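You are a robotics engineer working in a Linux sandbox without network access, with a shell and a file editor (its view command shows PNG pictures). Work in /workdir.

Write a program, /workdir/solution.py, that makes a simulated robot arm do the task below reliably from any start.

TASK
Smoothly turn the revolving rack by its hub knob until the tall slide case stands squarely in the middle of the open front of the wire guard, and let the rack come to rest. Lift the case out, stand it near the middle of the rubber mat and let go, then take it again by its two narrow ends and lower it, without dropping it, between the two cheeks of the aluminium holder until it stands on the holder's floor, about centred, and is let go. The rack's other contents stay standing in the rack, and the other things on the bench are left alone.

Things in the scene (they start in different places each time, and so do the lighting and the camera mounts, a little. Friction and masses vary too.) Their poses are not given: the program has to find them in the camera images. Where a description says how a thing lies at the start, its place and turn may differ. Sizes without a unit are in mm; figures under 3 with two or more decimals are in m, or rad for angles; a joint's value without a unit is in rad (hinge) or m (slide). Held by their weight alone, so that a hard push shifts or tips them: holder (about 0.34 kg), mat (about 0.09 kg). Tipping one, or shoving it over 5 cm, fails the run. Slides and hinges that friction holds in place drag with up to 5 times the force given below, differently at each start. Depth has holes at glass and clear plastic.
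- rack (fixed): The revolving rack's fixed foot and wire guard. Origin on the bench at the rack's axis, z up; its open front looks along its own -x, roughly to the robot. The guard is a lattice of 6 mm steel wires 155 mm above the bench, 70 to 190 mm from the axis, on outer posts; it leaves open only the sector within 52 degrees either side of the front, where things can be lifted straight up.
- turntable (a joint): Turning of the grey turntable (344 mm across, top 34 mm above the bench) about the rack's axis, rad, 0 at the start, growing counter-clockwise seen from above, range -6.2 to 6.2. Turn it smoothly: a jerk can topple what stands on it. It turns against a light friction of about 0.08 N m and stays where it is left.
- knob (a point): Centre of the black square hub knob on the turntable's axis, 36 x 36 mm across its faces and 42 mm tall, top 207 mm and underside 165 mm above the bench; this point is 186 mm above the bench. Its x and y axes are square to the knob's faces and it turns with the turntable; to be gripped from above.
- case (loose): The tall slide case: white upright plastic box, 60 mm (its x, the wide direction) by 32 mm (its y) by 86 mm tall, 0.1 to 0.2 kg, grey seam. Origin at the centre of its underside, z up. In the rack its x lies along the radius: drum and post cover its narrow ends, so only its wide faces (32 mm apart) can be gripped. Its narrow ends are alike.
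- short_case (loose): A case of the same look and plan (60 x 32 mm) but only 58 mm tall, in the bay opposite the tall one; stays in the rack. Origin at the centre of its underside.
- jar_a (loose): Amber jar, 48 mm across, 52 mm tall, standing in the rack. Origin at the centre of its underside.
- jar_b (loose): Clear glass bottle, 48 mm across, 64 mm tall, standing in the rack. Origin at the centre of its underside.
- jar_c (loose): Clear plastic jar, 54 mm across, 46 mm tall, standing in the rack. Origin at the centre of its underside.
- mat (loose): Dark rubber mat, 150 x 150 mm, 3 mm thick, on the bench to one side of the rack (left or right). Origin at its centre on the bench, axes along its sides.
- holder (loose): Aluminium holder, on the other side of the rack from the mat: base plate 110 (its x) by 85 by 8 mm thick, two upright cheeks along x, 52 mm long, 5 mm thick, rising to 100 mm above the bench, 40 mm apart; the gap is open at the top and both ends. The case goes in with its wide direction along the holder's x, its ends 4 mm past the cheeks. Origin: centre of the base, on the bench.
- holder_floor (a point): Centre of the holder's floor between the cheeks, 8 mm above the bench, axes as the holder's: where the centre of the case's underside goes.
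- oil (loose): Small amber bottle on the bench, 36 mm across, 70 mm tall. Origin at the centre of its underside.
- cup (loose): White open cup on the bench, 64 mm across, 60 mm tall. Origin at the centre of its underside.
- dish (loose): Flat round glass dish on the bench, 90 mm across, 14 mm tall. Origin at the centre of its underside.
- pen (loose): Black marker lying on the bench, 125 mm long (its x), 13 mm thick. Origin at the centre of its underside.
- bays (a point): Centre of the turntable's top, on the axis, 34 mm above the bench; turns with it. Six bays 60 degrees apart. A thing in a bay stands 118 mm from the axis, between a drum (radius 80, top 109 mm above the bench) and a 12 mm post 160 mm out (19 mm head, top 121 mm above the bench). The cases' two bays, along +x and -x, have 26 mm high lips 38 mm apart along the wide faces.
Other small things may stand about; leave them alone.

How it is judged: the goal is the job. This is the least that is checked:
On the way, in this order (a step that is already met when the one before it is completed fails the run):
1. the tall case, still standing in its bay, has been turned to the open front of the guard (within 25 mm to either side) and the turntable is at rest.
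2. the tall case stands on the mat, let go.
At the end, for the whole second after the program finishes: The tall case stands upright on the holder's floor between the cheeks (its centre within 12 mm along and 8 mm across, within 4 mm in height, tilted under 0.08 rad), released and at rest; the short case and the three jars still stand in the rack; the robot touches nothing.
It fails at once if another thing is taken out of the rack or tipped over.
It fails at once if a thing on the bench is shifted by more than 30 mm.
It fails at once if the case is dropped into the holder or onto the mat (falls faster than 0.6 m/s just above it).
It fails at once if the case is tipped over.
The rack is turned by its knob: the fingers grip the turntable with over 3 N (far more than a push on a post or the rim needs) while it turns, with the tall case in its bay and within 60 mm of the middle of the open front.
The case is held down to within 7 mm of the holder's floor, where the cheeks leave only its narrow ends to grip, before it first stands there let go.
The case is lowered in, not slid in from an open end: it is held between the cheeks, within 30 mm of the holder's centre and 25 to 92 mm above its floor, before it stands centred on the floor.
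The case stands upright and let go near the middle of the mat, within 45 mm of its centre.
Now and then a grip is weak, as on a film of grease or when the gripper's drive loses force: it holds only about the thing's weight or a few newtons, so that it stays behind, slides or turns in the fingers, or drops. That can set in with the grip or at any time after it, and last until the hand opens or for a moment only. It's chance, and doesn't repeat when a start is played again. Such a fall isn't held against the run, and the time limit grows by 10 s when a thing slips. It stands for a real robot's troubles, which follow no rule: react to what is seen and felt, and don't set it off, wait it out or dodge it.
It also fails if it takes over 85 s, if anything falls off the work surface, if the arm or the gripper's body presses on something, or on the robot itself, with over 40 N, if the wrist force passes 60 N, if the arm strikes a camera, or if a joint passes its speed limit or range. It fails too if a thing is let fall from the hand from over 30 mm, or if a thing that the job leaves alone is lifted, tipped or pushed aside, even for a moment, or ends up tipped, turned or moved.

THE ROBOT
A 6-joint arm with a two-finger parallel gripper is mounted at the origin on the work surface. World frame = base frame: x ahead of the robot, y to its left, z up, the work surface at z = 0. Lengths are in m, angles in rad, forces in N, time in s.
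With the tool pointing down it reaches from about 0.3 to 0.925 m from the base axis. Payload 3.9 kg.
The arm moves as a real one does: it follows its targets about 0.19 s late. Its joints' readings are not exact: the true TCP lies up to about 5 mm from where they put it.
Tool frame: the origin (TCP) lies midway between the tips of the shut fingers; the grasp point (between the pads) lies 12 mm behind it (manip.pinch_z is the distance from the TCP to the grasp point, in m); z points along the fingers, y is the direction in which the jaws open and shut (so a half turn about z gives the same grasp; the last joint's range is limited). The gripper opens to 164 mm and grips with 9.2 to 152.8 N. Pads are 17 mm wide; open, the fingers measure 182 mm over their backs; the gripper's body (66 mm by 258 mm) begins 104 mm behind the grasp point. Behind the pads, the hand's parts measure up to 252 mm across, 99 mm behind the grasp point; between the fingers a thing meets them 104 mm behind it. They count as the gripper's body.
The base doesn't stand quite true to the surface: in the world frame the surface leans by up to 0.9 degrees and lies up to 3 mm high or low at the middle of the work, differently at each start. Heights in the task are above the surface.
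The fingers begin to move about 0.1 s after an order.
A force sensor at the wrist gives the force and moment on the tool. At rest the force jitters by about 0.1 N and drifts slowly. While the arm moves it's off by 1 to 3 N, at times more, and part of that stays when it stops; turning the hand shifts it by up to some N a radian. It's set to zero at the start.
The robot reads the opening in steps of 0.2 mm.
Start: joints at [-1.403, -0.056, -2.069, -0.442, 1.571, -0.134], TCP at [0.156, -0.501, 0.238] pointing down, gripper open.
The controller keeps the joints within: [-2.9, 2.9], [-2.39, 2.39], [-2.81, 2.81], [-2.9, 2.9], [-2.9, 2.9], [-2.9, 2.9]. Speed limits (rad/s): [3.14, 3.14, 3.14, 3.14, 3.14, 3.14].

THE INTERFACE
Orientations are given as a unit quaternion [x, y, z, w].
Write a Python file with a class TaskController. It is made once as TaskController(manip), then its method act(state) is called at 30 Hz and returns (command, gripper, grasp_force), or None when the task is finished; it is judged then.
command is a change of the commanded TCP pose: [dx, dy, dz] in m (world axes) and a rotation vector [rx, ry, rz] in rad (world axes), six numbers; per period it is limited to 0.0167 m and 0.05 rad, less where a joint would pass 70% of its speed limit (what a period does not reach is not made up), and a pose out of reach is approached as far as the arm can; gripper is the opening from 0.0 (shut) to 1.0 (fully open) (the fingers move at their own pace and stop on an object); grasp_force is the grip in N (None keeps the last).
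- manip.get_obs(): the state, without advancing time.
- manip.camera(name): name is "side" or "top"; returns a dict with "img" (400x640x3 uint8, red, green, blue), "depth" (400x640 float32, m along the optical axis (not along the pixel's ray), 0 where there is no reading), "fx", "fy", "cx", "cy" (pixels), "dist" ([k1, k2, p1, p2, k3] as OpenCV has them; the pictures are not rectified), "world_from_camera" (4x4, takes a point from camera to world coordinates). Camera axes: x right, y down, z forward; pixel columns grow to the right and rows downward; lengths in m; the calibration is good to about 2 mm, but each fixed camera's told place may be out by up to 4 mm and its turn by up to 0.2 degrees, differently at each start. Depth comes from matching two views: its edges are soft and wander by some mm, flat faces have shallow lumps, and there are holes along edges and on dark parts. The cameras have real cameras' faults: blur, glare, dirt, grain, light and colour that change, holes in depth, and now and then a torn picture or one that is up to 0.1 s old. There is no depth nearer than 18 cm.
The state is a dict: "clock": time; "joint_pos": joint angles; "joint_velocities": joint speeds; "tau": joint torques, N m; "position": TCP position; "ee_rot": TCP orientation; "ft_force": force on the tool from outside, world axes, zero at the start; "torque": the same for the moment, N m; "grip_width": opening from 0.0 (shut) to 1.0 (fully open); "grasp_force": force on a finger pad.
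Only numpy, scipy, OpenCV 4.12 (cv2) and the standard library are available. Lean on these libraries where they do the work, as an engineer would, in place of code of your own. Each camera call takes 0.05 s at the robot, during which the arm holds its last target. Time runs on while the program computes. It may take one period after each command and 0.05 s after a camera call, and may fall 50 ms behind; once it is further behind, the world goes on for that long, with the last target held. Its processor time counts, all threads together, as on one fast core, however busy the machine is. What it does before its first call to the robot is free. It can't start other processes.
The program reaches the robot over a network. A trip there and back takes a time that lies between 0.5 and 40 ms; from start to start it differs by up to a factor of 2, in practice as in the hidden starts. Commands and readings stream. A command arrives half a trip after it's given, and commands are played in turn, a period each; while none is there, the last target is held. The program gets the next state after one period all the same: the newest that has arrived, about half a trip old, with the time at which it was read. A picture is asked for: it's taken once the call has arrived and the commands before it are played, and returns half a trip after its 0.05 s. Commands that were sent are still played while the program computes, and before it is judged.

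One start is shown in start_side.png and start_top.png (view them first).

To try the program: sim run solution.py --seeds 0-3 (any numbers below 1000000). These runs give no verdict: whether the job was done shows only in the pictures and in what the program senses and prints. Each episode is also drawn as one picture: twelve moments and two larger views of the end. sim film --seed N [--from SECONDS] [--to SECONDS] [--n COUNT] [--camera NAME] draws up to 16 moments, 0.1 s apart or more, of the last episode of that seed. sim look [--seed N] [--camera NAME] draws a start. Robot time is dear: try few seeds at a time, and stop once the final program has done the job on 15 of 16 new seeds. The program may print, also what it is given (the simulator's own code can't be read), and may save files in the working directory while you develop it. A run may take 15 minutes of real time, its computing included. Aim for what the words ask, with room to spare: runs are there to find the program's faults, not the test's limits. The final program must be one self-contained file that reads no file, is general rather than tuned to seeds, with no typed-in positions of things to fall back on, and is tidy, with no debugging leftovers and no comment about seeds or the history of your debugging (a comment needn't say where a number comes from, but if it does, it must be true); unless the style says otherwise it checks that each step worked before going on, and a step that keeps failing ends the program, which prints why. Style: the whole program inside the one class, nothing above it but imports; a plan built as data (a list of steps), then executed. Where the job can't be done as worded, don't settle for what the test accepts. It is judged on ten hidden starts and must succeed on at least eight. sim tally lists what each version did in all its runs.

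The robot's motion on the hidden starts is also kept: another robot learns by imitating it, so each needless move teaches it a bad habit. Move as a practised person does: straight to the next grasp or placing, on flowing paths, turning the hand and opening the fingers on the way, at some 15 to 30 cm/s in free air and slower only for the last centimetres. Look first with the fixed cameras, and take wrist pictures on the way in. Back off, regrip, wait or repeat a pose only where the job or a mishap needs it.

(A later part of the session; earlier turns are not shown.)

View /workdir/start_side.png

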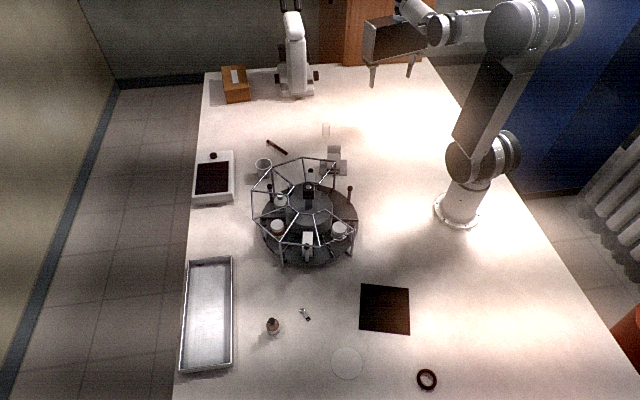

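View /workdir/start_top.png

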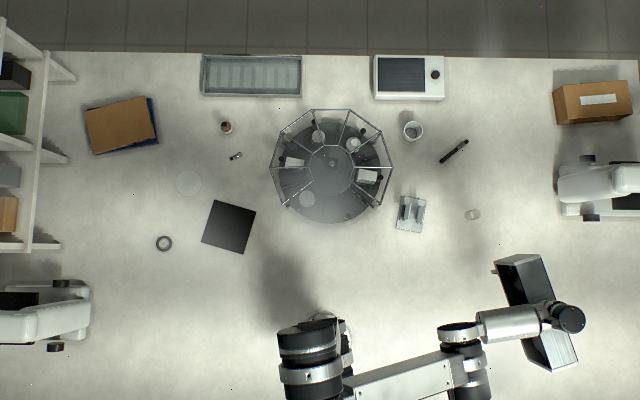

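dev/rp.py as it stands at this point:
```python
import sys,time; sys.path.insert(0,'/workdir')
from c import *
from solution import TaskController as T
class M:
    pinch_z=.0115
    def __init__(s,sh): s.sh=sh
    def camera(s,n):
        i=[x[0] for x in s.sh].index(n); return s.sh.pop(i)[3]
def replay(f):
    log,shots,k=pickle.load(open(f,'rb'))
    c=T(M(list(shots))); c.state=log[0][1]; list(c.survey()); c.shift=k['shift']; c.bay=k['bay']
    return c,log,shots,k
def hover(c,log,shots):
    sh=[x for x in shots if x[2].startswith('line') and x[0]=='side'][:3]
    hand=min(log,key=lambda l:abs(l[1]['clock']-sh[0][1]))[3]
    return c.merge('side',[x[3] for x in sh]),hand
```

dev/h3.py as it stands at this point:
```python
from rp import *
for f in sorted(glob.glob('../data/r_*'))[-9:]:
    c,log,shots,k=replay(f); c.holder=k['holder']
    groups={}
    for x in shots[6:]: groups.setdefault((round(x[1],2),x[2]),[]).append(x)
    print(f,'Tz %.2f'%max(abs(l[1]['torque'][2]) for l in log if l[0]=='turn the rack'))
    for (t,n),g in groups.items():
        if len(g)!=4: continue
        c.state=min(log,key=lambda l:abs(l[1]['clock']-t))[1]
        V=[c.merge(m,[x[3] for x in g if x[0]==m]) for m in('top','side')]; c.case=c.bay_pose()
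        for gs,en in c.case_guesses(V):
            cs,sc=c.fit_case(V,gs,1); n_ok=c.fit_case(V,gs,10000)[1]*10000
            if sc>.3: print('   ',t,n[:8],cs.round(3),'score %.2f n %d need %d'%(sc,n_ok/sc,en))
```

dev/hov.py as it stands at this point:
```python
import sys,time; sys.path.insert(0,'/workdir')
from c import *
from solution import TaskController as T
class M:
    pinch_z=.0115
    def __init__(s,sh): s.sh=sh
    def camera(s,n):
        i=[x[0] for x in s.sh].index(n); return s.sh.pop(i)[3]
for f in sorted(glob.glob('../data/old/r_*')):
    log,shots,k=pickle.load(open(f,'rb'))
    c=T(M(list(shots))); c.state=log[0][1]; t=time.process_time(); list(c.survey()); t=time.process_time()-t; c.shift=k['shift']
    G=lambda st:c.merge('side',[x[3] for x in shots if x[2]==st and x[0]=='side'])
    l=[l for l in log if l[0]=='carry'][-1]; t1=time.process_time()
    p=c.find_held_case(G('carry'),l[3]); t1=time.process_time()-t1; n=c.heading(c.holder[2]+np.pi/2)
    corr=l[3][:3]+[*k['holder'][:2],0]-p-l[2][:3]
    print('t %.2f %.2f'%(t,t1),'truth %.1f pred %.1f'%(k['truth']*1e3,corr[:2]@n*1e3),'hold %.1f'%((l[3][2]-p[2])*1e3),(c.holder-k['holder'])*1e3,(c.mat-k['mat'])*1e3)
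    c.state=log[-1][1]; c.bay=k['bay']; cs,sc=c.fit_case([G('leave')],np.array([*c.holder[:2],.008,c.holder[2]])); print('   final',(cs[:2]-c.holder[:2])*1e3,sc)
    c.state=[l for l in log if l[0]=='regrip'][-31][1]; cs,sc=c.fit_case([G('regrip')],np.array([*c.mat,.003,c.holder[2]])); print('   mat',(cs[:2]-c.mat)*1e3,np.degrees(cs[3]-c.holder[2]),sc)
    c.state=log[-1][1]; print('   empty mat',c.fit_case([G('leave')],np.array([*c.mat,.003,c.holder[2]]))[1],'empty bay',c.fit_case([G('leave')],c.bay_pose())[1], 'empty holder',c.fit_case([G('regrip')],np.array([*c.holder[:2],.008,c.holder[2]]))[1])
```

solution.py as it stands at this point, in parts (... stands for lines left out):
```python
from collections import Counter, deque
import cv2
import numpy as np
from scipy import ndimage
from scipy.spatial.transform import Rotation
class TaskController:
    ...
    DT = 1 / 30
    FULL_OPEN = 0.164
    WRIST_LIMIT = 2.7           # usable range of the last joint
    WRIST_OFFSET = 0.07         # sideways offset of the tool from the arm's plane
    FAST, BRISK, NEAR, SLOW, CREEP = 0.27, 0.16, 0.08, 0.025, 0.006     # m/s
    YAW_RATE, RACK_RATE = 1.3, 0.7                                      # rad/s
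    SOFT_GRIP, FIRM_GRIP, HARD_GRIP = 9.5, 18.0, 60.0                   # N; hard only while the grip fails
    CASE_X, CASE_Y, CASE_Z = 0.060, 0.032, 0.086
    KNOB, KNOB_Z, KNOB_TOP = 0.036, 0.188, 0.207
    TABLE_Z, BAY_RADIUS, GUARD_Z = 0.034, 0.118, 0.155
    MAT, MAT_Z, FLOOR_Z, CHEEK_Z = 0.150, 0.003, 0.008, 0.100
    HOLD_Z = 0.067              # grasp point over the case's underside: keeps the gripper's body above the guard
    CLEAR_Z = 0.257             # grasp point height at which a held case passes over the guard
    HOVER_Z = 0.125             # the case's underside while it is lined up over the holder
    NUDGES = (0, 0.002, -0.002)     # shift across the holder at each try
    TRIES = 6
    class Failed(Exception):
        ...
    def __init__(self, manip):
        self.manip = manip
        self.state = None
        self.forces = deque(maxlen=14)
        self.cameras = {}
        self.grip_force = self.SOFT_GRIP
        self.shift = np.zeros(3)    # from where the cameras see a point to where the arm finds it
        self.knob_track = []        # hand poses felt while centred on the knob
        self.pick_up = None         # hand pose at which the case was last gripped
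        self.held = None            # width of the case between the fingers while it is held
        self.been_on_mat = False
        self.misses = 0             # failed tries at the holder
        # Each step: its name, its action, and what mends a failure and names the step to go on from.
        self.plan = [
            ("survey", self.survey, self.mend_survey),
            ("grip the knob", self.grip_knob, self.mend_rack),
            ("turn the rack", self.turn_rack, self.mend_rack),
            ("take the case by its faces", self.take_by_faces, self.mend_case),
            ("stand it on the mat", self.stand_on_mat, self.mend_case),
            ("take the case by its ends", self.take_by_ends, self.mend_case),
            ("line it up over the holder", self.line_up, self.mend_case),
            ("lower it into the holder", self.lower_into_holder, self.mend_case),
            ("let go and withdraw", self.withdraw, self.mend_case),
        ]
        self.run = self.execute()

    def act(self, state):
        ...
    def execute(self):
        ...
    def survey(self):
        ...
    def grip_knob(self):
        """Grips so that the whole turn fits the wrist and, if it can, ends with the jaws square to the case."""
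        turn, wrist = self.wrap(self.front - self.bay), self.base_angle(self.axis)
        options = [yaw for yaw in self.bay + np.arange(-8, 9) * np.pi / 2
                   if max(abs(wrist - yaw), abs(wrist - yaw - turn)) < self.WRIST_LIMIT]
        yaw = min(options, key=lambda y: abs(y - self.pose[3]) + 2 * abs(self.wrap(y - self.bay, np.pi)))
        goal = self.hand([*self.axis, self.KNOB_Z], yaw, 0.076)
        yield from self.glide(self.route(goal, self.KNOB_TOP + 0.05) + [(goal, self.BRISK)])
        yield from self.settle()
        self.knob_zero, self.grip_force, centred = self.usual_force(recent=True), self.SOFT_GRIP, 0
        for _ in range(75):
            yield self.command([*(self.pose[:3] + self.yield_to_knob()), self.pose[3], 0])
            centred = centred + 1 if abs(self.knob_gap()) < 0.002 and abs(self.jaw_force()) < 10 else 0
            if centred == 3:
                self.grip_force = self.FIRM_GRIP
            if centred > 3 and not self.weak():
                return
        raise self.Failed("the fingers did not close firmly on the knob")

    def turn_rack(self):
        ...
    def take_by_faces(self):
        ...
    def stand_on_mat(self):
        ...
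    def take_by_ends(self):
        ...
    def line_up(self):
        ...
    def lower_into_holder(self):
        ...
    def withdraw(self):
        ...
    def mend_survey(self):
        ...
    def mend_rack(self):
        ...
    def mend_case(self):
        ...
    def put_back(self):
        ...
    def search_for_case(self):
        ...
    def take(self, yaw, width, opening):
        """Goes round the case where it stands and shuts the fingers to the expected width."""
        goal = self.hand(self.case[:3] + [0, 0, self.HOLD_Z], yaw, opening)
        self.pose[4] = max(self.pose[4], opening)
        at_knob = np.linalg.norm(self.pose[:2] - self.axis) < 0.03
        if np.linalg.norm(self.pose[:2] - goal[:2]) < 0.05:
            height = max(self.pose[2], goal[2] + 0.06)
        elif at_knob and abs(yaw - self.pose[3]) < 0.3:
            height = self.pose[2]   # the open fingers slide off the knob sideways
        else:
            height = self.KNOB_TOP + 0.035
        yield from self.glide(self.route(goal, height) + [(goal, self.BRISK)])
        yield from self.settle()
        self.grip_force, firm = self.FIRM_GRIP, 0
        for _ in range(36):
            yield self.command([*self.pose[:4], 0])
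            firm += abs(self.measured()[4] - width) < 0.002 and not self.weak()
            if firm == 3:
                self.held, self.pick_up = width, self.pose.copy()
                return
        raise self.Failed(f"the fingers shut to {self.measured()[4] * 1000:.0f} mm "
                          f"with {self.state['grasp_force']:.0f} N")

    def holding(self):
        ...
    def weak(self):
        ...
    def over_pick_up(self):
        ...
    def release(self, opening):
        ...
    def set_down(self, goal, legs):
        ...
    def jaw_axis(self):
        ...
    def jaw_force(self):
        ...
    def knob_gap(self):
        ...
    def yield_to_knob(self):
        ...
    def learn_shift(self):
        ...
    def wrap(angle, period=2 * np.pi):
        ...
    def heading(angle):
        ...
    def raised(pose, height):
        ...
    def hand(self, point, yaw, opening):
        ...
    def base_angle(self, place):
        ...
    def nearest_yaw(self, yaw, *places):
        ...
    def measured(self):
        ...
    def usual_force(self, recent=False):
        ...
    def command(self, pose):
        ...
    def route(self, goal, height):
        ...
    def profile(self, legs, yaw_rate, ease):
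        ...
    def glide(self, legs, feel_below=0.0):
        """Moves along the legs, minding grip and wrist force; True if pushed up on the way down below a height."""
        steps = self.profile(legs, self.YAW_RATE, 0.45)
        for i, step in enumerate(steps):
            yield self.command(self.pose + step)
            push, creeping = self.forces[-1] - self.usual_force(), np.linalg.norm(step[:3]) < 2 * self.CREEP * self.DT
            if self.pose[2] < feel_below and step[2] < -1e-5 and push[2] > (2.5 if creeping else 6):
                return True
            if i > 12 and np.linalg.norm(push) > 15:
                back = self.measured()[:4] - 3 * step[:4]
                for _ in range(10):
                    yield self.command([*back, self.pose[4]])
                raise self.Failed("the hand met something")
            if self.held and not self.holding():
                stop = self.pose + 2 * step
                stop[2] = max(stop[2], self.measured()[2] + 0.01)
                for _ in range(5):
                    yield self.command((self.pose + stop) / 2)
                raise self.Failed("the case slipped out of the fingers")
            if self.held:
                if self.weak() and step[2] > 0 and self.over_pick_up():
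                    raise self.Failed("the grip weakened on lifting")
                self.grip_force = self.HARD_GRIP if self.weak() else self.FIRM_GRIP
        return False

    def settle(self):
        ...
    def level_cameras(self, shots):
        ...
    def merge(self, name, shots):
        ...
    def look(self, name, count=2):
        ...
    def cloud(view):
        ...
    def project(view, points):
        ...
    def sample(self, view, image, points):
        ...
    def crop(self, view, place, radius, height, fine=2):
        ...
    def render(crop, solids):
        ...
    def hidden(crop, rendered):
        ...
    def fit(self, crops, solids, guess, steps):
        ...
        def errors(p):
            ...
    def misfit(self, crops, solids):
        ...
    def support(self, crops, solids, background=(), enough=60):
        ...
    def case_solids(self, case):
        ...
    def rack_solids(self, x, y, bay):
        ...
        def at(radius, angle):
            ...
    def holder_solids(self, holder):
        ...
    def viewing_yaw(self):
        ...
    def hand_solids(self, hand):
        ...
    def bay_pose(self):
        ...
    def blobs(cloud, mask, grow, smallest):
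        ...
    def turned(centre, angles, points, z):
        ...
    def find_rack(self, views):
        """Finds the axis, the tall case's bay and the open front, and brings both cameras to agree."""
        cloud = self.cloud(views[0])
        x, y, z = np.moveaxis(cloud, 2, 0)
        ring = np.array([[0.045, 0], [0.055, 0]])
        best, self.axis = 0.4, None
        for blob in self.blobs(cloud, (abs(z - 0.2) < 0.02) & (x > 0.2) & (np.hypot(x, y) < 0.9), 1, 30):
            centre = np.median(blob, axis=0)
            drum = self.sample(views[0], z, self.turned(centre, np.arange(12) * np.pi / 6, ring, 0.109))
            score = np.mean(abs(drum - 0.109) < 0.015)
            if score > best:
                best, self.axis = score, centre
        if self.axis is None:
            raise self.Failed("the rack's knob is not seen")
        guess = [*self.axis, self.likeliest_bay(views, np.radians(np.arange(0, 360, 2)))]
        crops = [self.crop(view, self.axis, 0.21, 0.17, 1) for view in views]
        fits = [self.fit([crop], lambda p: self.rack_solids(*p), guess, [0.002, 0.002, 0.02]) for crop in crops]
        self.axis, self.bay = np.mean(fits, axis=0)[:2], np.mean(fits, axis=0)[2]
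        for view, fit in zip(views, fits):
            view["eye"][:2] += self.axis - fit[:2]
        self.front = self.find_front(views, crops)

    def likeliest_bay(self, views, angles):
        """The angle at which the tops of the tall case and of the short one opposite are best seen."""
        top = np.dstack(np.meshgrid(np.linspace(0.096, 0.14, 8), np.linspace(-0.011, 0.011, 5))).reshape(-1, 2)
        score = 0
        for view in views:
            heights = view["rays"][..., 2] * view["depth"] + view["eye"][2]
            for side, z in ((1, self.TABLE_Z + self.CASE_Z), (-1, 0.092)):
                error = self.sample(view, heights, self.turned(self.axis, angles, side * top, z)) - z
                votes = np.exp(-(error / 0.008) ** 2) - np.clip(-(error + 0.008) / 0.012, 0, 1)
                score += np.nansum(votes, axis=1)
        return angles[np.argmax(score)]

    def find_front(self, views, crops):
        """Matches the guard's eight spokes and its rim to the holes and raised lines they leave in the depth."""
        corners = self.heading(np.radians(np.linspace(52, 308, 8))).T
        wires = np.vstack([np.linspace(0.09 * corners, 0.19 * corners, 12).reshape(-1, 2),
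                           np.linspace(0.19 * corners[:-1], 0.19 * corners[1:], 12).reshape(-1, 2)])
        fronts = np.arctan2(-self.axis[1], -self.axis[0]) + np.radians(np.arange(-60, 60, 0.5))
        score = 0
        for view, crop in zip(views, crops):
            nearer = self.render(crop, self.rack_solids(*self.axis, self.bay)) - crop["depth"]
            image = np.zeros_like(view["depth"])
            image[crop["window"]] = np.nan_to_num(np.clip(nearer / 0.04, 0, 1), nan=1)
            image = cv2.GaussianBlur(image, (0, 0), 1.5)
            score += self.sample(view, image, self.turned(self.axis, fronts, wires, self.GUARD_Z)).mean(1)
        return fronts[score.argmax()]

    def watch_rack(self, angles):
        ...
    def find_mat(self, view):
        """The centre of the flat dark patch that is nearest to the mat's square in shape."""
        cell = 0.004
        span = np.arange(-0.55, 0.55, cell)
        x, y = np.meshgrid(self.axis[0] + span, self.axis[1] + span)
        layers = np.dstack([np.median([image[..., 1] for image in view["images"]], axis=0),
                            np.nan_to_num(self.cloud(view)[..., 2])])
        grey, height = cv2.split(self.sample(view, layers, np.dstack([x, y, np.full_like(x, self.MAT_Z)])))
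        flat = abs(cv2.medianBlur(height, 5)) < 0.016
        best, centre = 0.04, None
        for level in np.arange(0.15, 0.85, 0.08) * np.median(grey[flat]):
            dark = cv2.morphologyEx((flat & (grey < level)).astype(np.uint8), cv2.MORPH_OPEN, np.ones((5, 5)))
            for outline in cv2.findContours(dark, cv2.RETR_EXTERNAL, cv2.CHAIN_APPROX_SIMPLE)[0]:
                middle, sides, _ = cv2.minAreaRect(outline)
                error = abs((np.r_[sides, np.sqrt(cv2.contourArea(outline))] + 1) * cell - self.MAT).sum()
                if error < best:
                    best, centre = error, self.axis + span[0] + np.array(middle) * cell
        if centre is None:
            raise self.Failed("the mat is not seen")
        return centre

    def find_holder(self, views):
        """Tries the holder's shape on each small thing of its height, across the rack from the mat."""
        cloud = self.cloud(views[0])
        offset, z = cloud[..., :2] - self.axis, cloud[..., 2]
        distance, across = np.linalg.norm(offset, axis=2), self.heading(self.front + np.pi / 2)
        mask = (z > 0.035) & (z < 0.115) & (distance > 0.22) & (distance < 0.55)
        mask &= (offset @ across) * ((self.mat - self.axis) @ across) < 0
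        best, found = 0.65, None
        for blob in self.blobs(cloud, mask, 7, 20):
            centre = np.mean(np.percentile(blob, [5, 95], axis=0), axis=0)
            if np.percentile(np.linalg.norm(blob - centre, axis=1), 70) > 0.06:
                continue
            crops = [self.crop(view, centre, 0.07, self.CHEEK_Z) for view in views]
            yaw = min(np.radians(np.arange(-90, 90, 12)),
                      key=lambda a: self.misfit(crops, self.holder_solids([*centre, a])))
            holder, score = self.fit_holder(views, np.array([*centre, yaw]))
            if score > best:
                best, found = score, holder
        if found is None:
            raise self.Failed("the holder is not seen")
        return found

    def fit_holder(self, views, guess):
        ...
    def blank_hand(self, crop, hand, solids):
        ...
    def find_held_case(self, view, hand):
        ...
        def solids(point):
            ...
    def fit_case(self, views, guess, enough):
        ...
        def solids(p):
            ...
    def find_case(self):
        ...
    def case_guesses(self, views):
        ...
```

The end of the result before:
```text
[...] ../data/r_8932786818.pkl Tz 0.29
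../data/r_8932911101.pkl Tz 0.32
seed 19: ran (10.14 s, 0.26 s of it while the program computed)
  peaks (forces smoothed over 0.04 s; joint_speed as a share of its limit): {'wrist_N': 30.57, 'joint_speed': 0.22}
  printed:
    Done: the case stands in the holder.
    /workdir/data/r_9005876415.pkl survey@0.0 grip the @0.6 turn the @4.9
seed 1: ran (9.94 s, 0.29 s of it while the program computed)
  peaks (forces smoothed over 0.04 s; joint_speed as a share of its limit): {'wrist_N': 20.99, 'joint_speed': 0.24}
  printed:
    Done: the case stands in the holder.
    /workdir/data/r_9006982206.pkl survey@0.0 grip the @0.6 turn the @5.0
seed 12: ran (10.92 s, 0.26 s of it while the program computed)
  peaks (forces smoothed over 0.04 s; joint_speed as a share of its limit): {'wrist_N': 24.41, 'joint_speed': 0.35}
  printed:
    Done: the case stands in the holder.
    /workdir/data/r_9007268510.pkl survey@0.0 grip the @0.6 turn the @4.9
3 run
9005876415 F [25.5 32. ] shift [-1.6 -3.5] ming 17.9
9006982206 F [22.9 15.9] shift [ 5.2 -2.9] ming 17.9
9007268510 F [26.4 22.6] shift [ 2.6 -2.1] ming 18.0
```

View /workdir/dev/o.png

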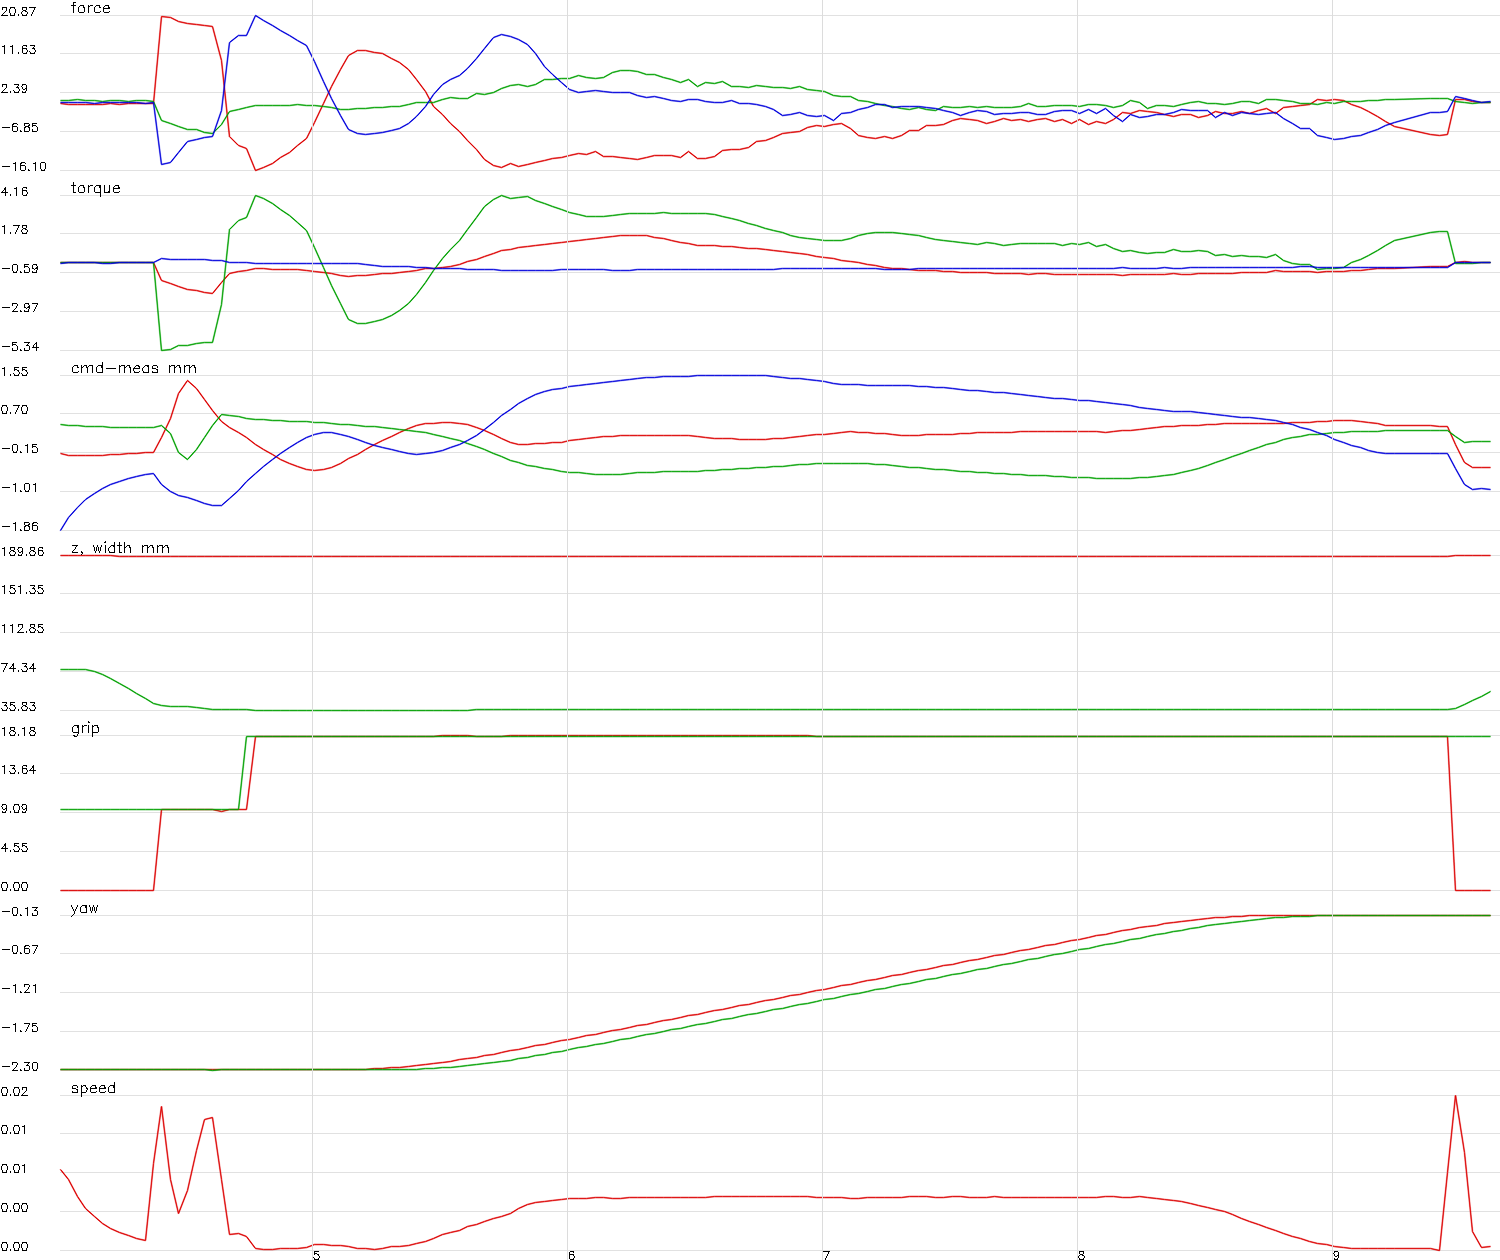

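```bash
cd /workdir; python3 - <<'E'
s=open('solution.py').read()
def R(a,b):
    global s
    assert s.count(a)==1,a
    s=s.replace(a,b)
R('''        self.grip_force, firm = self.FIRM_GRIP, 0
''','''        self.grip_force, shut = self.FIRM_GRIP, 0
''')
R('''            firm += abs(self.measured()[4] - width) < 0.002 and not self.weak()
            if firm == 3:
''','''            shut += abs(self.measured()[4] - width) < 0.002
            if shut >= (10 if self.weak() else 3):
''')
R('''        raise self.Failed(f"the fingers shut to {self.measured()[4] * 1000:.0f} mm "
                          f"with {self.state['grasp_force']:.0f} N")''','''        raise self.Failed(f"the fingers shut to {self.measured()[4] * 1000:.0f} mm, not {width * 1000:.0f} mm")''')
R('''            if centred > 3 and not self.weak():
                return
''','''            if centred > 3 and not self.weak():
                return
            if centred > 12:
                break
''')
R('''                self.grip_force = self.HARD_GRIP if self.weak() else self.FIRM_GRIP
''','''                lacking = self.FIRM_GRIP - self.state["grasp_force"]
                self.grip_force = float(np.clip(self.grip_force + 0.4 * lacking, self.FIRM_GRIP, self.HARD_GRIP))
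''')
R('''        self.cameras = {}
        self.grip_force = self.SOFT_GRIP
        self.shift = np.zeros(3)    # from where the cameras see a point to where the arm finds it
        self.knob_track = []        # hand poses felt while centred on the knob
''','''        self.cameras, self.first_views = {}, []
        self.lean = self.origin = None              # the bench frame in the world
        self.axis = self.front = self.bay = None    # the rack: (x, y), angles of its open front and of the tall case
        self.mat = self.holder = self.case = None   # (x, y), (x, y, yaw), case pose where it last stood
        self.pose = self.sent = None                # the commanded hand pose, and the TCP pose sent so far
        self.grip_force = self.SOFT_GRIP
        self.shift = np.zeros(3)    # from where the cameras see a point to where the arm finds it
        self.knob_zero = None       # wrist force before the knob is touched
        self.knob_track = []        # hand poses felt while centred on the knob
        self.seat = None            # hand pose that stands the held case on the holder's floor
''')
R('''        self.been_on_mat = False
        self.misses = 0             # failed tries at the holder
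''','''        self.misses = 0             # failed tries at the holder
        self.been_on_mat = False
        self.step = None
''')
open('solution.py','w').write(s)
E
cd dev; cat > h4.py <<'E'
from rp import *
import solution,re,inspect,textwrap
src=open('/workdir/solution.py').read().replace('        return centre\n','        self.me=best\n        return centre\n').replace("            if score > best:\n                best, found","            self.hs=getattr(self,'hs',[])+[round(float(score),2)]\n            if score > best:\n                best, found").replace("        return angles[np.argmax(score)]","        a=np.array(angles); far=abs(self.wrap(a-a[score.argmax()]))>.3; self.bs=(score.max()/40,score[far].max()/40)\n        return angles[np.argmax(score)]").replace("        return fronts[score.argmax()]","        self.fs=(score.max(),score[abs(fronts-fronts[score.argmax()])>.2].max())\n        return fronts[score.argmax()]")
ns={};exec(src,ns);import rp;rp.T=ns['TaskController'];seen=set()
for f in sorted(glob.glob('../data/r_*')+glob.glob('../data/old/r_*')):
    c,log,shots,k=replay(f); key=tuple((c.axis*200).round())
    if key in seen: continue
    seen.add(key); print('mat %.3f'%c.me,'holder',c.hs,'bay',np.round(c.bs,2),'front',np.round(c.fs,2),'%.0f'%np.degrees(c.wrap(c.front-np.arctan2(-c.axis[1],-c.axis[0]))),'turn %.0f'%np.degrees(c.wrap(c.front-c.first_bay)) if 0 else '','dist %.2f %.2f'%(np.hypot(*(c.mat-c.axis)),np.hypot(*(c.holder[:2]-c.axis))))
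E
python3 h4.py; sed -n 1,400p ../solution.py; awk 'length>120' ../solution.py
```

```text
mat 0.005 holder [0.9, 0.09] bay [ 2.4  -0.69] front [1.63 1.45] 0  dist 0.39 0.33
mat 0.006 holder [0.23, 0.87] bay [ 2.97 -0.49] front [1.66 1.49] 13  dist 0.35 0.33
mat 0.005 holder [0.03, 0.92] bay [ 2.93 -0.47] front [1.65 1.46] -10  dist 0.35 0.37
mat 0.005 holder [0.04, 0.42, 0.93] bay [ 2.16 -1.05] front [1.6  1.42] -11  dist 0.40 0.31
mat 0.005 holder [0.25, 0.87] bay [ 2.99 -0.86] front [1.67 1.5 ] -0  dist 0.35 0.34
mat 0.006 holder [0.31, 0.92] bay [ 1.61 -0.9 ] front [1.64 1.47] 11  dist 0.30 0.36
mat 0.005 holder [0.02, 0.95] bay [ 2.49 -0.89] front [1.65 1.48] -3  dist 0.39 0.32
mat 0.005 holder [0.3, 0.89] bay [ 2.38 -1.01] front [1.67 1.48] 13  dist 0.31 0.39
mat 0.005 holder [0.33, 0.92] bay [ 2.65 -0.95] front [1.63 1.46] -7  dist 0.39 0.37
mat 0.006 holder [0.89] bay [ 2.46 -0.75] front [1.65 1.47] -2  dist 0.33 0.36
mat 0.005 holder [0.91] bay [ 2.79 -0.58] front [1.62 1.44] -9  dist 0.31 0.38
mat 0.006 holder [0.05, 0.89] bay [ 1.86 -0.67] front [1.61 1.45] 1  dist 0.38 0.38
mat 0.006 holder [0.03, 0.93] bay [ 2.38 -0.78] front [1.63 1.45] -6  dist 0.39 0.34
mat 0.006 holder [0.03, 0.86] bay [ 2.78 -0.92] front [1.68 1.5 ] -7  dist 0.40 0.35
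mat 0.006 holder [0.08, 0.96, 0.15] bay [ 2.34 -1.14] front [1.65 1.48] 10  dist 0.34 0.36
mat 0.005 holder [0.06, 0.91] bay [ 1.44 -1.1 ] front [1.62 1.45] 5  dist 0.34 0.39
mat 0.009 holder [0.05, 0.87] bay [ 1.72 -0.46] front [1.65 1.49] 11  dist 0.32 0.41
mat 0.006 holder [0.04, 0.93] bay [ 1.73 -0.71] front [1.65 1.49] -16  dist 0.37 0.36
mat 0.004 holder [0.85] bay [ 1.94 -0.85] front [1.62 1.45] -18  dist 0.30 0.37
mat 0.004 holder [0.32, 0.89] bay [ 2.61 -1.03] front [1.63 1.46] -2  dist 0.33 0.37
mat 0.005 holder [0.39, 0.03, 0.9] bay [ 2.46 -1.09] front [1.63 1.47] -9  dist 0.33 0.36
mat 0.006 holder [0.05, 0.94, 0.29] bay [ 2.42 -0.88] front [1.66 1.49] 7  dist 0.30 0.36
mat 0.005 holder [0.28, 0.9] bay [ 2.87 -0.47] front [1.64 1.45] -16  dist 0.35 0.38
from collections import Counter, deque

import cv2
import numpy as np
from scipy import ndimage
from scipy.spatial.transform import Rotation


class TaskController:
    """Turns the rack, stands the tall case on the mat, regrips it and lowers it into the holder.

    Everything is planned in the bench frame: the world frame levelled to the bench, z = 0 on it.
    A hand pose is [x, y, z of the grasp point, yaw of the tool's x axis, opening], tool pointing down.
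    A case pose is [x, y, z of its underside, yaw of its wide direction].
    A solid is (x, y, yaw, half x, half y, bottom, top): an upright box, or a cylinder if half y is 0.
    Things are found by rendering their solids as a depth picture and fitting that to the cameras'.
    """

    DT = 1 / 30
    FULL_OPEN = 0.164
    WRIST_LIMIT = 2.7           # usable range of the last joint
    WRIST_OFFSET = 0.07         # sideways offset of the tool from the arm's plane
    FAST, BRISK, NEAR, SLOW, CREEP = 0.27, 0.16, 0.08, 0.025, 0.006     # m/s
    YAW_RATE, RACK_RATE = 1.3, 0.7                                      # rad/s
    SOFT_GRIP, FIRM_GRIP, HARD_GRIP = 9.5, 18.0, 60.0                   # N; hard only while the grip fails

    CASE_X, CASE_Y, CASE_Z = 0.060, 0.032, 0.086
    KNOB, KNOB_Z, KNOB_TOP = 0.036, 0.188, 0.207
    TABLE_Z, BAY_RADIUS, GUARD_Z = 0.034, 0.118, 0.155
    MAT, MAT_Z, FLOOR_Z, CHEEK_Z = 0.150, 0.003, 0.008, 0.100
    HOLD_Z = 0.067              # grasp point over the case's underside: keeps the gripper's body above the guard
    CLEAR_Z = 0.257             # grasp point height at which a held case passes over the guard
    HOVER_Z = 0.125             # the case's underside while it is lined up over the holder
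    NUDGES = (0, 0.002, -0.002)     # shift across the holder at each try
    TRIES = 6

    class Failed(Exception):
        """A step did not work; the text says why."""

    def __init__(self, manip):
        self.manip = manip
        self.state = None
        self.forces = deque(maxlen=14)
        self.cameras, self.first_views = {}, []
        self.lean = self.origin = None              # the bench frame in the world
        self.axis = self.front = self.bay = None    # the rack: (x, y), angles of its open front and of the tall case
        self.mat = self.holder = self.case = None   # (x, y), (x, y, yaw), case pose where it last stood
        self.pose = self.sent = None                # the commanded hand pose, and the TCP pose sent so far
        self.grip_force = self.SOFT_GRIP
        self.shift = np.zeros(3)    # from where the cameras see a point to where the arm finds it
        self.knob_zero = None       # wrist force before the knob is touched
        self.knob_track = []        # hand poses felt while centred on the knob
        self.seat = None            # hand pose that stands the held case on the holder's floor
        self.pick_up = None         # hand pose at which the case was last gripped
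        self.held = None            # width of the case between the fingers while it is held
        self.misses = 0             # failed tries at the holder
        self.been_on_mat = False
        self.step = None
        # Each step: its name, its action, and what mends a failure and names the step to go on from.
        self.plan = [
            ("survey", self.survey, self.mend_survey),
            ("grip the knob", self.grip_knob, self.mend_rack),
            ("turn the rack", self.turn_rack, self.mend_rack),
            ("take the case by its faces", self.take_by_faces, self.mend_case),
            ("stand it on the mat", self.stand_on_mat, self.mend_case),
            ("take the case by its ends", self.take_by_ends, self.mend_case),
            ("line it up over the holder", self.line_up, self.mend_case),
            ("lower it into the holder", self.lower_into_holder, self.mend_case),
            ("let go and withdraw", self.withdraw, self.mend_case),
        ]
        self.run = self.execute()

    def act(self, state):
        self.state = state
        self.forces.append(np.array(state["ft_force"]))
        return next(self.run, None)

    def execute(self):
        names, failures, index = [name for name, _, _ in self.plan], Counter(), 0
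        while index < len(self.plan):
            self.step, action, mend = self.plan[index]
            try:
                yield from action()
                index += 1
            except self.Failed as why:
                failures[self.step] += 1
                print(f"'{self.step}' failed at {self.state['clock']:.1f} s: {why}")
                try:
                    if failures[self.step] >= self.TRIES:
                        raise self.Failed(f"'{self.step}' keeps failing")
                    index = names.index((yield from mend()))
                except self.Failed as reason:
                    print(f"Giving up: {reason}")
                    return
        print("Done: the case stands in the holder.")

    # ------------------------------------------------------------------ steps

    def survey(self):
        shots = {name: [self.manip.camera(name) for _ in range(3)] for name in ("top", "side")}
        self.level_cameras(shots)
        self.first_views = [self.merge(name, shots[name]) for name in shots]
        self.find_rack(self.first_views)
        self.mat = self.find_mat(self.first_views[0])
        self.holder = self.find_holder(self.first_views)
        self.pose = self.measured()
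        self.sent = np.array(self.state["position"]), Rotation.from_quat(self.state["ee_rot"])
        yield self.command(self.pose)

    def grip_knob(self):
        """Grips so that the whole turn fits the wrist and, if it can, ends with the jaws square to the case."""
        turn, wrist = self.wrap(self.front - self.bay), self.base_angle(self.axis)
        options = [yaw for yaw in self.bay + np.arange(-8, 9) * np.pi / 2
                   if max(abs(wrist - yaw), abs(wrist - yaw - turn)) < self.WRIST_LIMIT]
        yaw = min(options, key=lambda y: abs(y - self.pose[3]) + 2 * abs(self.wrap(y - self.bay, np.pi)))
        goal = self.hand([*self.axis, self.KNOB_Z], yaw, 0.076)
        yield from self.glide(self.route(goal, self.KNOB_TOP + 0.05) + [(goal, self.BRISK)])
        yield from self.settle()
        self.knob_zero, self.grip_force, centred = self.usual_force(recent=True), self.SOFT_GRIP, 0
        for _ in range(75):
            yield self.command([*(self.pose[:3] + self.yield_to_knob()), self.pose[3], 0])
            centred = centred + 1 if abs(self.knob_gap()) < 0.002 and abs(self.jaw_force()) < 10 else 0
            if centred == 3:
                self.grip_force = self.FIRM_GRIP
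            if centred > 3 and not self.weak():
                return
            if centred > 12:
                break
        raise self.Failed("the fingers did not close firmly on the knob")

    def turn_rack(self):
        """Turns while yielding to the knob; a grip off its centre makes the hand circle the axis."""
        goal = self.pose + [0, 0, 0, self.wrap(self.front - self.bay), 0]
        steps = deque([*self.profile([(goal, self.FAST)], self.RACK_RATE, 1.0)[:, 3], *np.zeros(7)])
        off_centre, loose = 0.0, 0
        while steps:
            step = steps.popleft()
            off_centre += 0.0005 * self.jaw_force() * step
            move = self.yield_to_knob() + off_centre * step * self.jaw_axis()
            yield self.command(self.pose + [*move, step, 0])
            if abs(self.knob_gap()) < 0.001:
                self.knob_track.append(self.measured())
            loose += self.weak() or (abs(self.knob_gap()) > 0.003 and abs(self.jaw_force()) < 5)
            if loose == 4:
                steps, loose = deque(step * np.linspace(1, 0, 12)), 5
        self.learn_shift()
        if loose > 4:
            raise self.Failed("the grip on the knob gave way")
        self.watch_rack([self.front])
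        error = self.wrap(self.bay - self.front)
        if abs(error) > np.radians(4):
            raise self.Failed(f"the case is {np.degrees(error):.0f} degrees off the front")
        self.case = self.bay_pose()
        yield from self.release(0.062)

    def take_by_faces(self):
        yield from self.take(self.nearest_yaw(self.case[3], self.case), self.CASE_Y, 0.062)

    def stand_on_mat(self):
        """Sets the case down already turned for its way to the holder."""
        crosswise = np.pi / 2 * (self.held == self.CASE_X)
        yaw = self.nearest_yaw(self.viewing_yaw() + crosswise, self.mat)
        goal = self.hand([*self.mat, self.MAT_Z + self.HOLD_Z], yaw, 0)
        legs = [(self.raised(self.pose, 0.015), self.NEAR), *self.route(goal, self.CLEAR_Z),
                (self.raised(goal, 0.035), self.FAST)]
        short = yield from self.set_down(goal, legs)
        if short > 0.035:
            raise self.Failed("the case met something on its way to the mat")
        x, y, _, yaw, _ = self.measured()
        self.case = np.array([x - self.shift[0], y - self.shift[1], self.MAT_Z, yaw - crosswise])
        yield from self.release(0.1)
        if short > 0.004:
            raise self.Failed("the case had slipped in the fingers")
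        self.been_on_mat = True

    def take_by_ends(self):
        yield from self.take(self.nearest_yaw(self.case[3] + np.pi / 2, self.case, self.holder), self.CASE_X, 0.1)

    def line_up(self):
        """Measures the held case against the holder, which takes out the arm's and the grip's errors."""
        askew = self.viewing_yaw() - self.holder[2]
        yaw = self.nearest_yaw(self.holder[2] + np.pi / 2, self.holder) + askew
        goal = self.hand([*self.holder[:2], self.HOVER_Z + self.HOLD_Z], yaw, 0)
        yield from self.glide(self.route(goal, self.CLEAR_Z) + [(goal, self.BRISK)])
        yield from self.settle()
        view, hand = self.look("side", 3), self.measured()
        if self.misses:
            self.holder = self.fit_holder([view, self.look("top")], self.holder)[0]
        case = self.find_held_case(view, hand)
        aim = self.holder[:2] + self.NUDGES[self.misses % len(self.NUDGES)] * self.heading(self.holder[2] + np.pi / 2)
        yaw = self.nearest_yaw(self.holder[2] + np.pi / 2)
        self.seat = np.array([*(hand[:3] + [*aim, self.FLOOR_Z] - case), yaw, 0])

    def lower_into_holder(self):
        mouth = self.CHEEK_Z - self.FLOOR_Z
        legs = [(self.raised(self.seat, mouth + 0.01), 0.05), (self.raised(self.seat, mouth - 0.004), self.SLOW),
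                (self.raised(self.seat, 0.03), 0.12)]
        short = yield from self.set_down(self.seat, legs)
        if short > 0.035:
            raise self.Failed("the case caught on a cheek")

    def withdraw(self):
        self.case = np.array([*self.holder[:2], self.FLOOR_Z, self.holder[2]])
        yield from self.release(0.085)
        away = self.pose + [0, 0, 0.12, self.viewing_yaw() - self.holder[2], 0]
        yield from self.glide([(self.raised(self.pose, 0.06), self.BRISK), (away, self.BRISK)])
        yield from self.search_for_case()
        offset = self.case[:2] - self.holder[:2]
        if abs(offset @ self.heading(self.holder[2])) > 0.009 or np.linalg.norm(offset) > 0.015:
            raise self.Failed("the case does not stand centred in the holder")

    # ------------------------------------------------------------------ mending

    def mend_survey(self):
        yield np.zeros(6), 1.0, None
        return "survey"

    def mend_rack(self):
        yield from self.release(0.076)
        yield from self.settle()
        self.watch_rack(self.bay + np.linspace(0, self.wrap(self.front - self.bay), 60))
        return "grip the knob"

    def mend_case(self):
        in_place = yield from self.put_back()
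        if self.holding() and not in_place:
            self.misses += self.been_on_mat
            # A case that misses the holder twice may hang askew; standing it on the mat sets it straight.
            return "line it up over the holder" if self.misses % 2 else "stand it on the mat"
        yield from self.release(max(self.pose[4], 0.085 if self.been_on_mat else 0.062))
        if not in_place:
            yield from self.search_for_case()
        return "take the case by its ends" if self.been_on_mat else "take the case by its faces"

    def put_back(self):
        """Returns a held case to where it was just taken, if it is still over that place; True if it got there."""
        if not (self.holding() and self.over_pick_up()):
            return False
        self.pose[2] = self.measured()[2]
        legs = [(self.raised(self.pick_up, min(0.03, self.pose[2] - self.pick_up[2])), self.BRISK), (self.pick_up, 0.04)]
        lifted = self.pose[2] > self.pick_up[2] + 0.001
        for step in [*self.profile(legs, self.YAW_RATE, 0.2), *np.zeros((7, 5))] if lifted else []:
            yield self.command(self.pose + step)
            borne = self.measured()[2] < self.pick_up[2] + 0.03 and (self.forces[-1] - self.usual_force())[2] > 8
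            if borne or not self.holding():
                yield self.command([*self.pose[:2], self.measured()[2], *self.pose[3:]])
                break
        return self.holding() and self.measured()[2] < self.pick_up[2] + 0.03

    def search_for_case(self):
        yield from self.settle()
        case = self.find_case()
        if case is None:
            aside = self.hand([*self.axis, self.CLEAR_Z], self.nearest_yaw(self.pose[3], self.axis), self.pose[4])
            yield from self.glide(self.route(aside, self.CLEAR_Z) + [(aside, self.FAST)])
            yield from self.settle()
            case = self.find_case()
        if case is None:
            raise self.Failed("the case is not seen standing anywhere")
        self.case = case
        self.been_on_mat |= bool(np.linalg.norm(case[:2] - self.mat) < 0.03)

    # ------------------------------------------------------------------ handling

    def take(self, yaw, width, opening):
        """Goes round the case where it stands and shuts the fingers to the expected width."""
        goal = self.hand(self.case[:3] + [0, 0, self.HOLD_Z], yaw, opening)
        self.pose[4] = max(self.pose[4], opening)
        at_knob = np.linalg.norm(self.pose[:2] - self.axis) < 0.03
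        if np.linalg.norm(self.pose[:2] - goal[:2]) < 0.05:
            height = max(self.pose[2], goal[2] + 0.06)
        elif at_knob and abs(yaw - self.pose[3]) < 0.3:
            height = self.pose[2]   # the open fingers slide off the knob sideways
        else:
            height = self.KNOB_TOP + 0.035
        yield from self.glide(self.route(goal, height) + [(goal, self.BRISK)])
        yield from self.settle()
        self.grip_force, shut = self.FIRM_GRIP, 0
        for _ in range(36):
            yield self.command([*self.pose[:4], 0])
            shut += abs(self.measured()[4] - width) < 0.002
            if shut >= (10 if self.weak() else 3):
                self.held, self.pick_up = width, self.pose.copy()
                return
        raise self.Failed(f"the fingers shut to {self.measured()[4] * 1000:.0f} mm, not {width * 1000:.0f} mm")

    def holding(self):
        return self.held is not None and abs(self.measured()[4] - self.held) < 0.005

    def weak(self):
        return self.state["grasp_force"] < 0.85 * self.FIRM_GRIP

    def over_pick_up(self):
        return np.linalg.norm(self.measured()[:2] - self.pick_up[:2]) < 0.005 and self.pose[2] > self.pick_up[2]

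    def release(self, opening):
        """Opens the fingers; returns once they are clear of what they held."""
        self.held, clear = None, min(opening - 0.004, self.measured()[4] + 0.016)
        for _ in range(45):
            yield self.command([*self.pose[:4], opening])
            if self.measured()[4] > clear:
                return
        raise self.Failed("the fingers did not open")

    def set_down(self, goal, legs):
        """Follows the legs, then lowers the held case until it is borne; returns how far above the goal."""
        near, beyond = self.raised(goal, 0.004), self.raised(goal, -0.005)
        legs = legs + [(near, self.NEAR), (beyond, self.CREEP)]
        for _ in range(self.TRIES):
            if not (yield from self.glide(legs, feel_below=goal[2] + 0.11)):
                break
            free = self.usual_force()[2]
            pose = [*self.pose[:2], self.measured()[2], *self.pose[3:]]
            for _ in range(7):
                yield self.command(pose)
            if self.forces[-1][2] - free > 1.5 or pose[2] < goal[2] + 0.002:
                break
            legs = [(near, self.SLOW)] * bool(pose[2] > near[2]) + [(beyond, self.CREEP)]
        return self.measured()[2] - goal[2]

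    def jaw_axis(self):
        return np.array([*self.heading(self.pose[3] + np.pi / 2), 0])

    def jaw_force(self):
        return (self.forces[-1] - self.knob_zero) @ self.jaw_axis()

    def knob_gap(self):
        return self.measured()[4] - self.KNOB

    def yield_to_knob(self):
        """One period's move that eases the knob's push; if one finger alone bears, half the gap is to go."""
        move = np.clip(8e-6 * (self.forces[-1] - self.knob_zero), -3e-4, 3e-4)
        if abs(self.jaw_force()) > 6 and self.knob_gap() > 0.0002:
            toward = np.sign(self.jaw_force()) * self.jaw_axis()
            to_go = (self.measured() - self.pose)[:3] @ toward + 0.4 * self.knob_gap()
            move += toward * (np.clip(to_go, 0, 8e-4) - move @ toward)
        return move

    def learn_shift(self):
        """The rack's axis lay midway between the jaws all through the turn, which places it for the arm."""
        track = np.reshape(self.knob_track, (-1, 5))
        jaws = self.heading(track[:, 3] + np.pi / 2).T
        offsets = np.sum(jaws * (track[:, :2] - self.axis), axis=1)
        self.shift[:2] = np.linalg.solve(jaws.T @ jaws + 0.2 * np.eye(2), jaws.T @ offsets)

    # ------------------------------------------------------------------ motion

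    @staticmethod
    def wrap(angle, period=2 * np.pi):
        return (angle + period / 2) % period - period / 2

    @staticmethod
    def heading(angle):
        return np.array([np.cos(angle), np.sin(angle)])

    @staticmethod
    def raised(pose, height):
        return pose + [0, 0, height, 0, 0]

    def hand(self, point, yaw, opening):
        return np.array([*(point + self.shift), yaw, opening])

    def base_angle(self, place):
        """The first joint's angle with the tool over a place; the last joint is at this less the yaw."""
        return np.arctan2(place[1], place[0]) - np.arcsin(self.WRIST_OFFSET / np.hypot(*place[:2]))

    def nearest_yaw(self, yaw, *places):
        """The same grasp, give or take half turns, that the wrist reaches at all the places with least turning."""
        options = [y for y in yaw + np.arange(-5, 6) * np.pi
                   if all(abs(self.base_angle(place) - y) < self.WRIST_LIMIT for place in places)]
        return min(options, key=lambda y: abs(y - self.pose[3]))

    def measured(self):
        tool, joints = Rotation.from_quat(self.state["ee_rot"]), self.state["joint_pos"]
        point = self.state["position"] - tool.apply([0, 0, self.manip.pinch_z])
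        point, x_axis = self.lean.apply([point - self.origin, tool.apply([1, 0, 0])], inverse=True)
        rough = joints[0] - joints[5]
        yaw = rough + self.wrap(np.arctan2(x_axis[1], x_axis[0]) - rough)
        return np.array([*point, yaw, self.state["grip_width"] * self.FULL_OPEN])

    def usual_force(self, recent=False):
        forces = list(self.forces)
        return np.median(forces[-5:] if recent else forces[:10], axis=0)

    def command(self, pose):
        """The command that takes the commanded TCP to a hand pose, within one period's limits."""
        self.pose = np.array(pose, float)
        tool = self.lean * Rotation.from_euler("xz", [np.pi, pose[3]])
        tcp = self.origin + self.lean.apply(pose[:3]) + tool.apply([0, 0, self.manip.pinch_z])
        move, turn = tcp - self.sent[0], (tool * self.sent[1].inv()).as_rotvec()
        move *= 0.015 / max(np.linalg.norm(move), 0.015)
        turn *= 0.048 / max(np.linalg.norm(turn), 0.048)
        self.sent = self.sent[0] + move, Rotation.from_rotvec(turn) * self.sent[1]
        return np.r_[move, turn], float(np.clip(pose[4] / self.FULL_OPEN, 0, 1)), self.grip_force

    def route(self, goal, height):
        """Legs that rise to a height and cross to above the goal; no higher than need be if over it already."""
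        if np.linalg.norm(goal[:2] - self.pose[:2]) < 0.012:
            height = max(self.pose[2], goal[2])
        legs = [(self.raised(self.pose, height - self.pose[2]), 0.22)] if self.pose[2] < height - 0.015 else []
        legs = [(self.raised(self.pick_up, min(0.03, self.pose[2] - self.pick_up[2])), self.BRISK), (self.pick_up, 0.04)]
```

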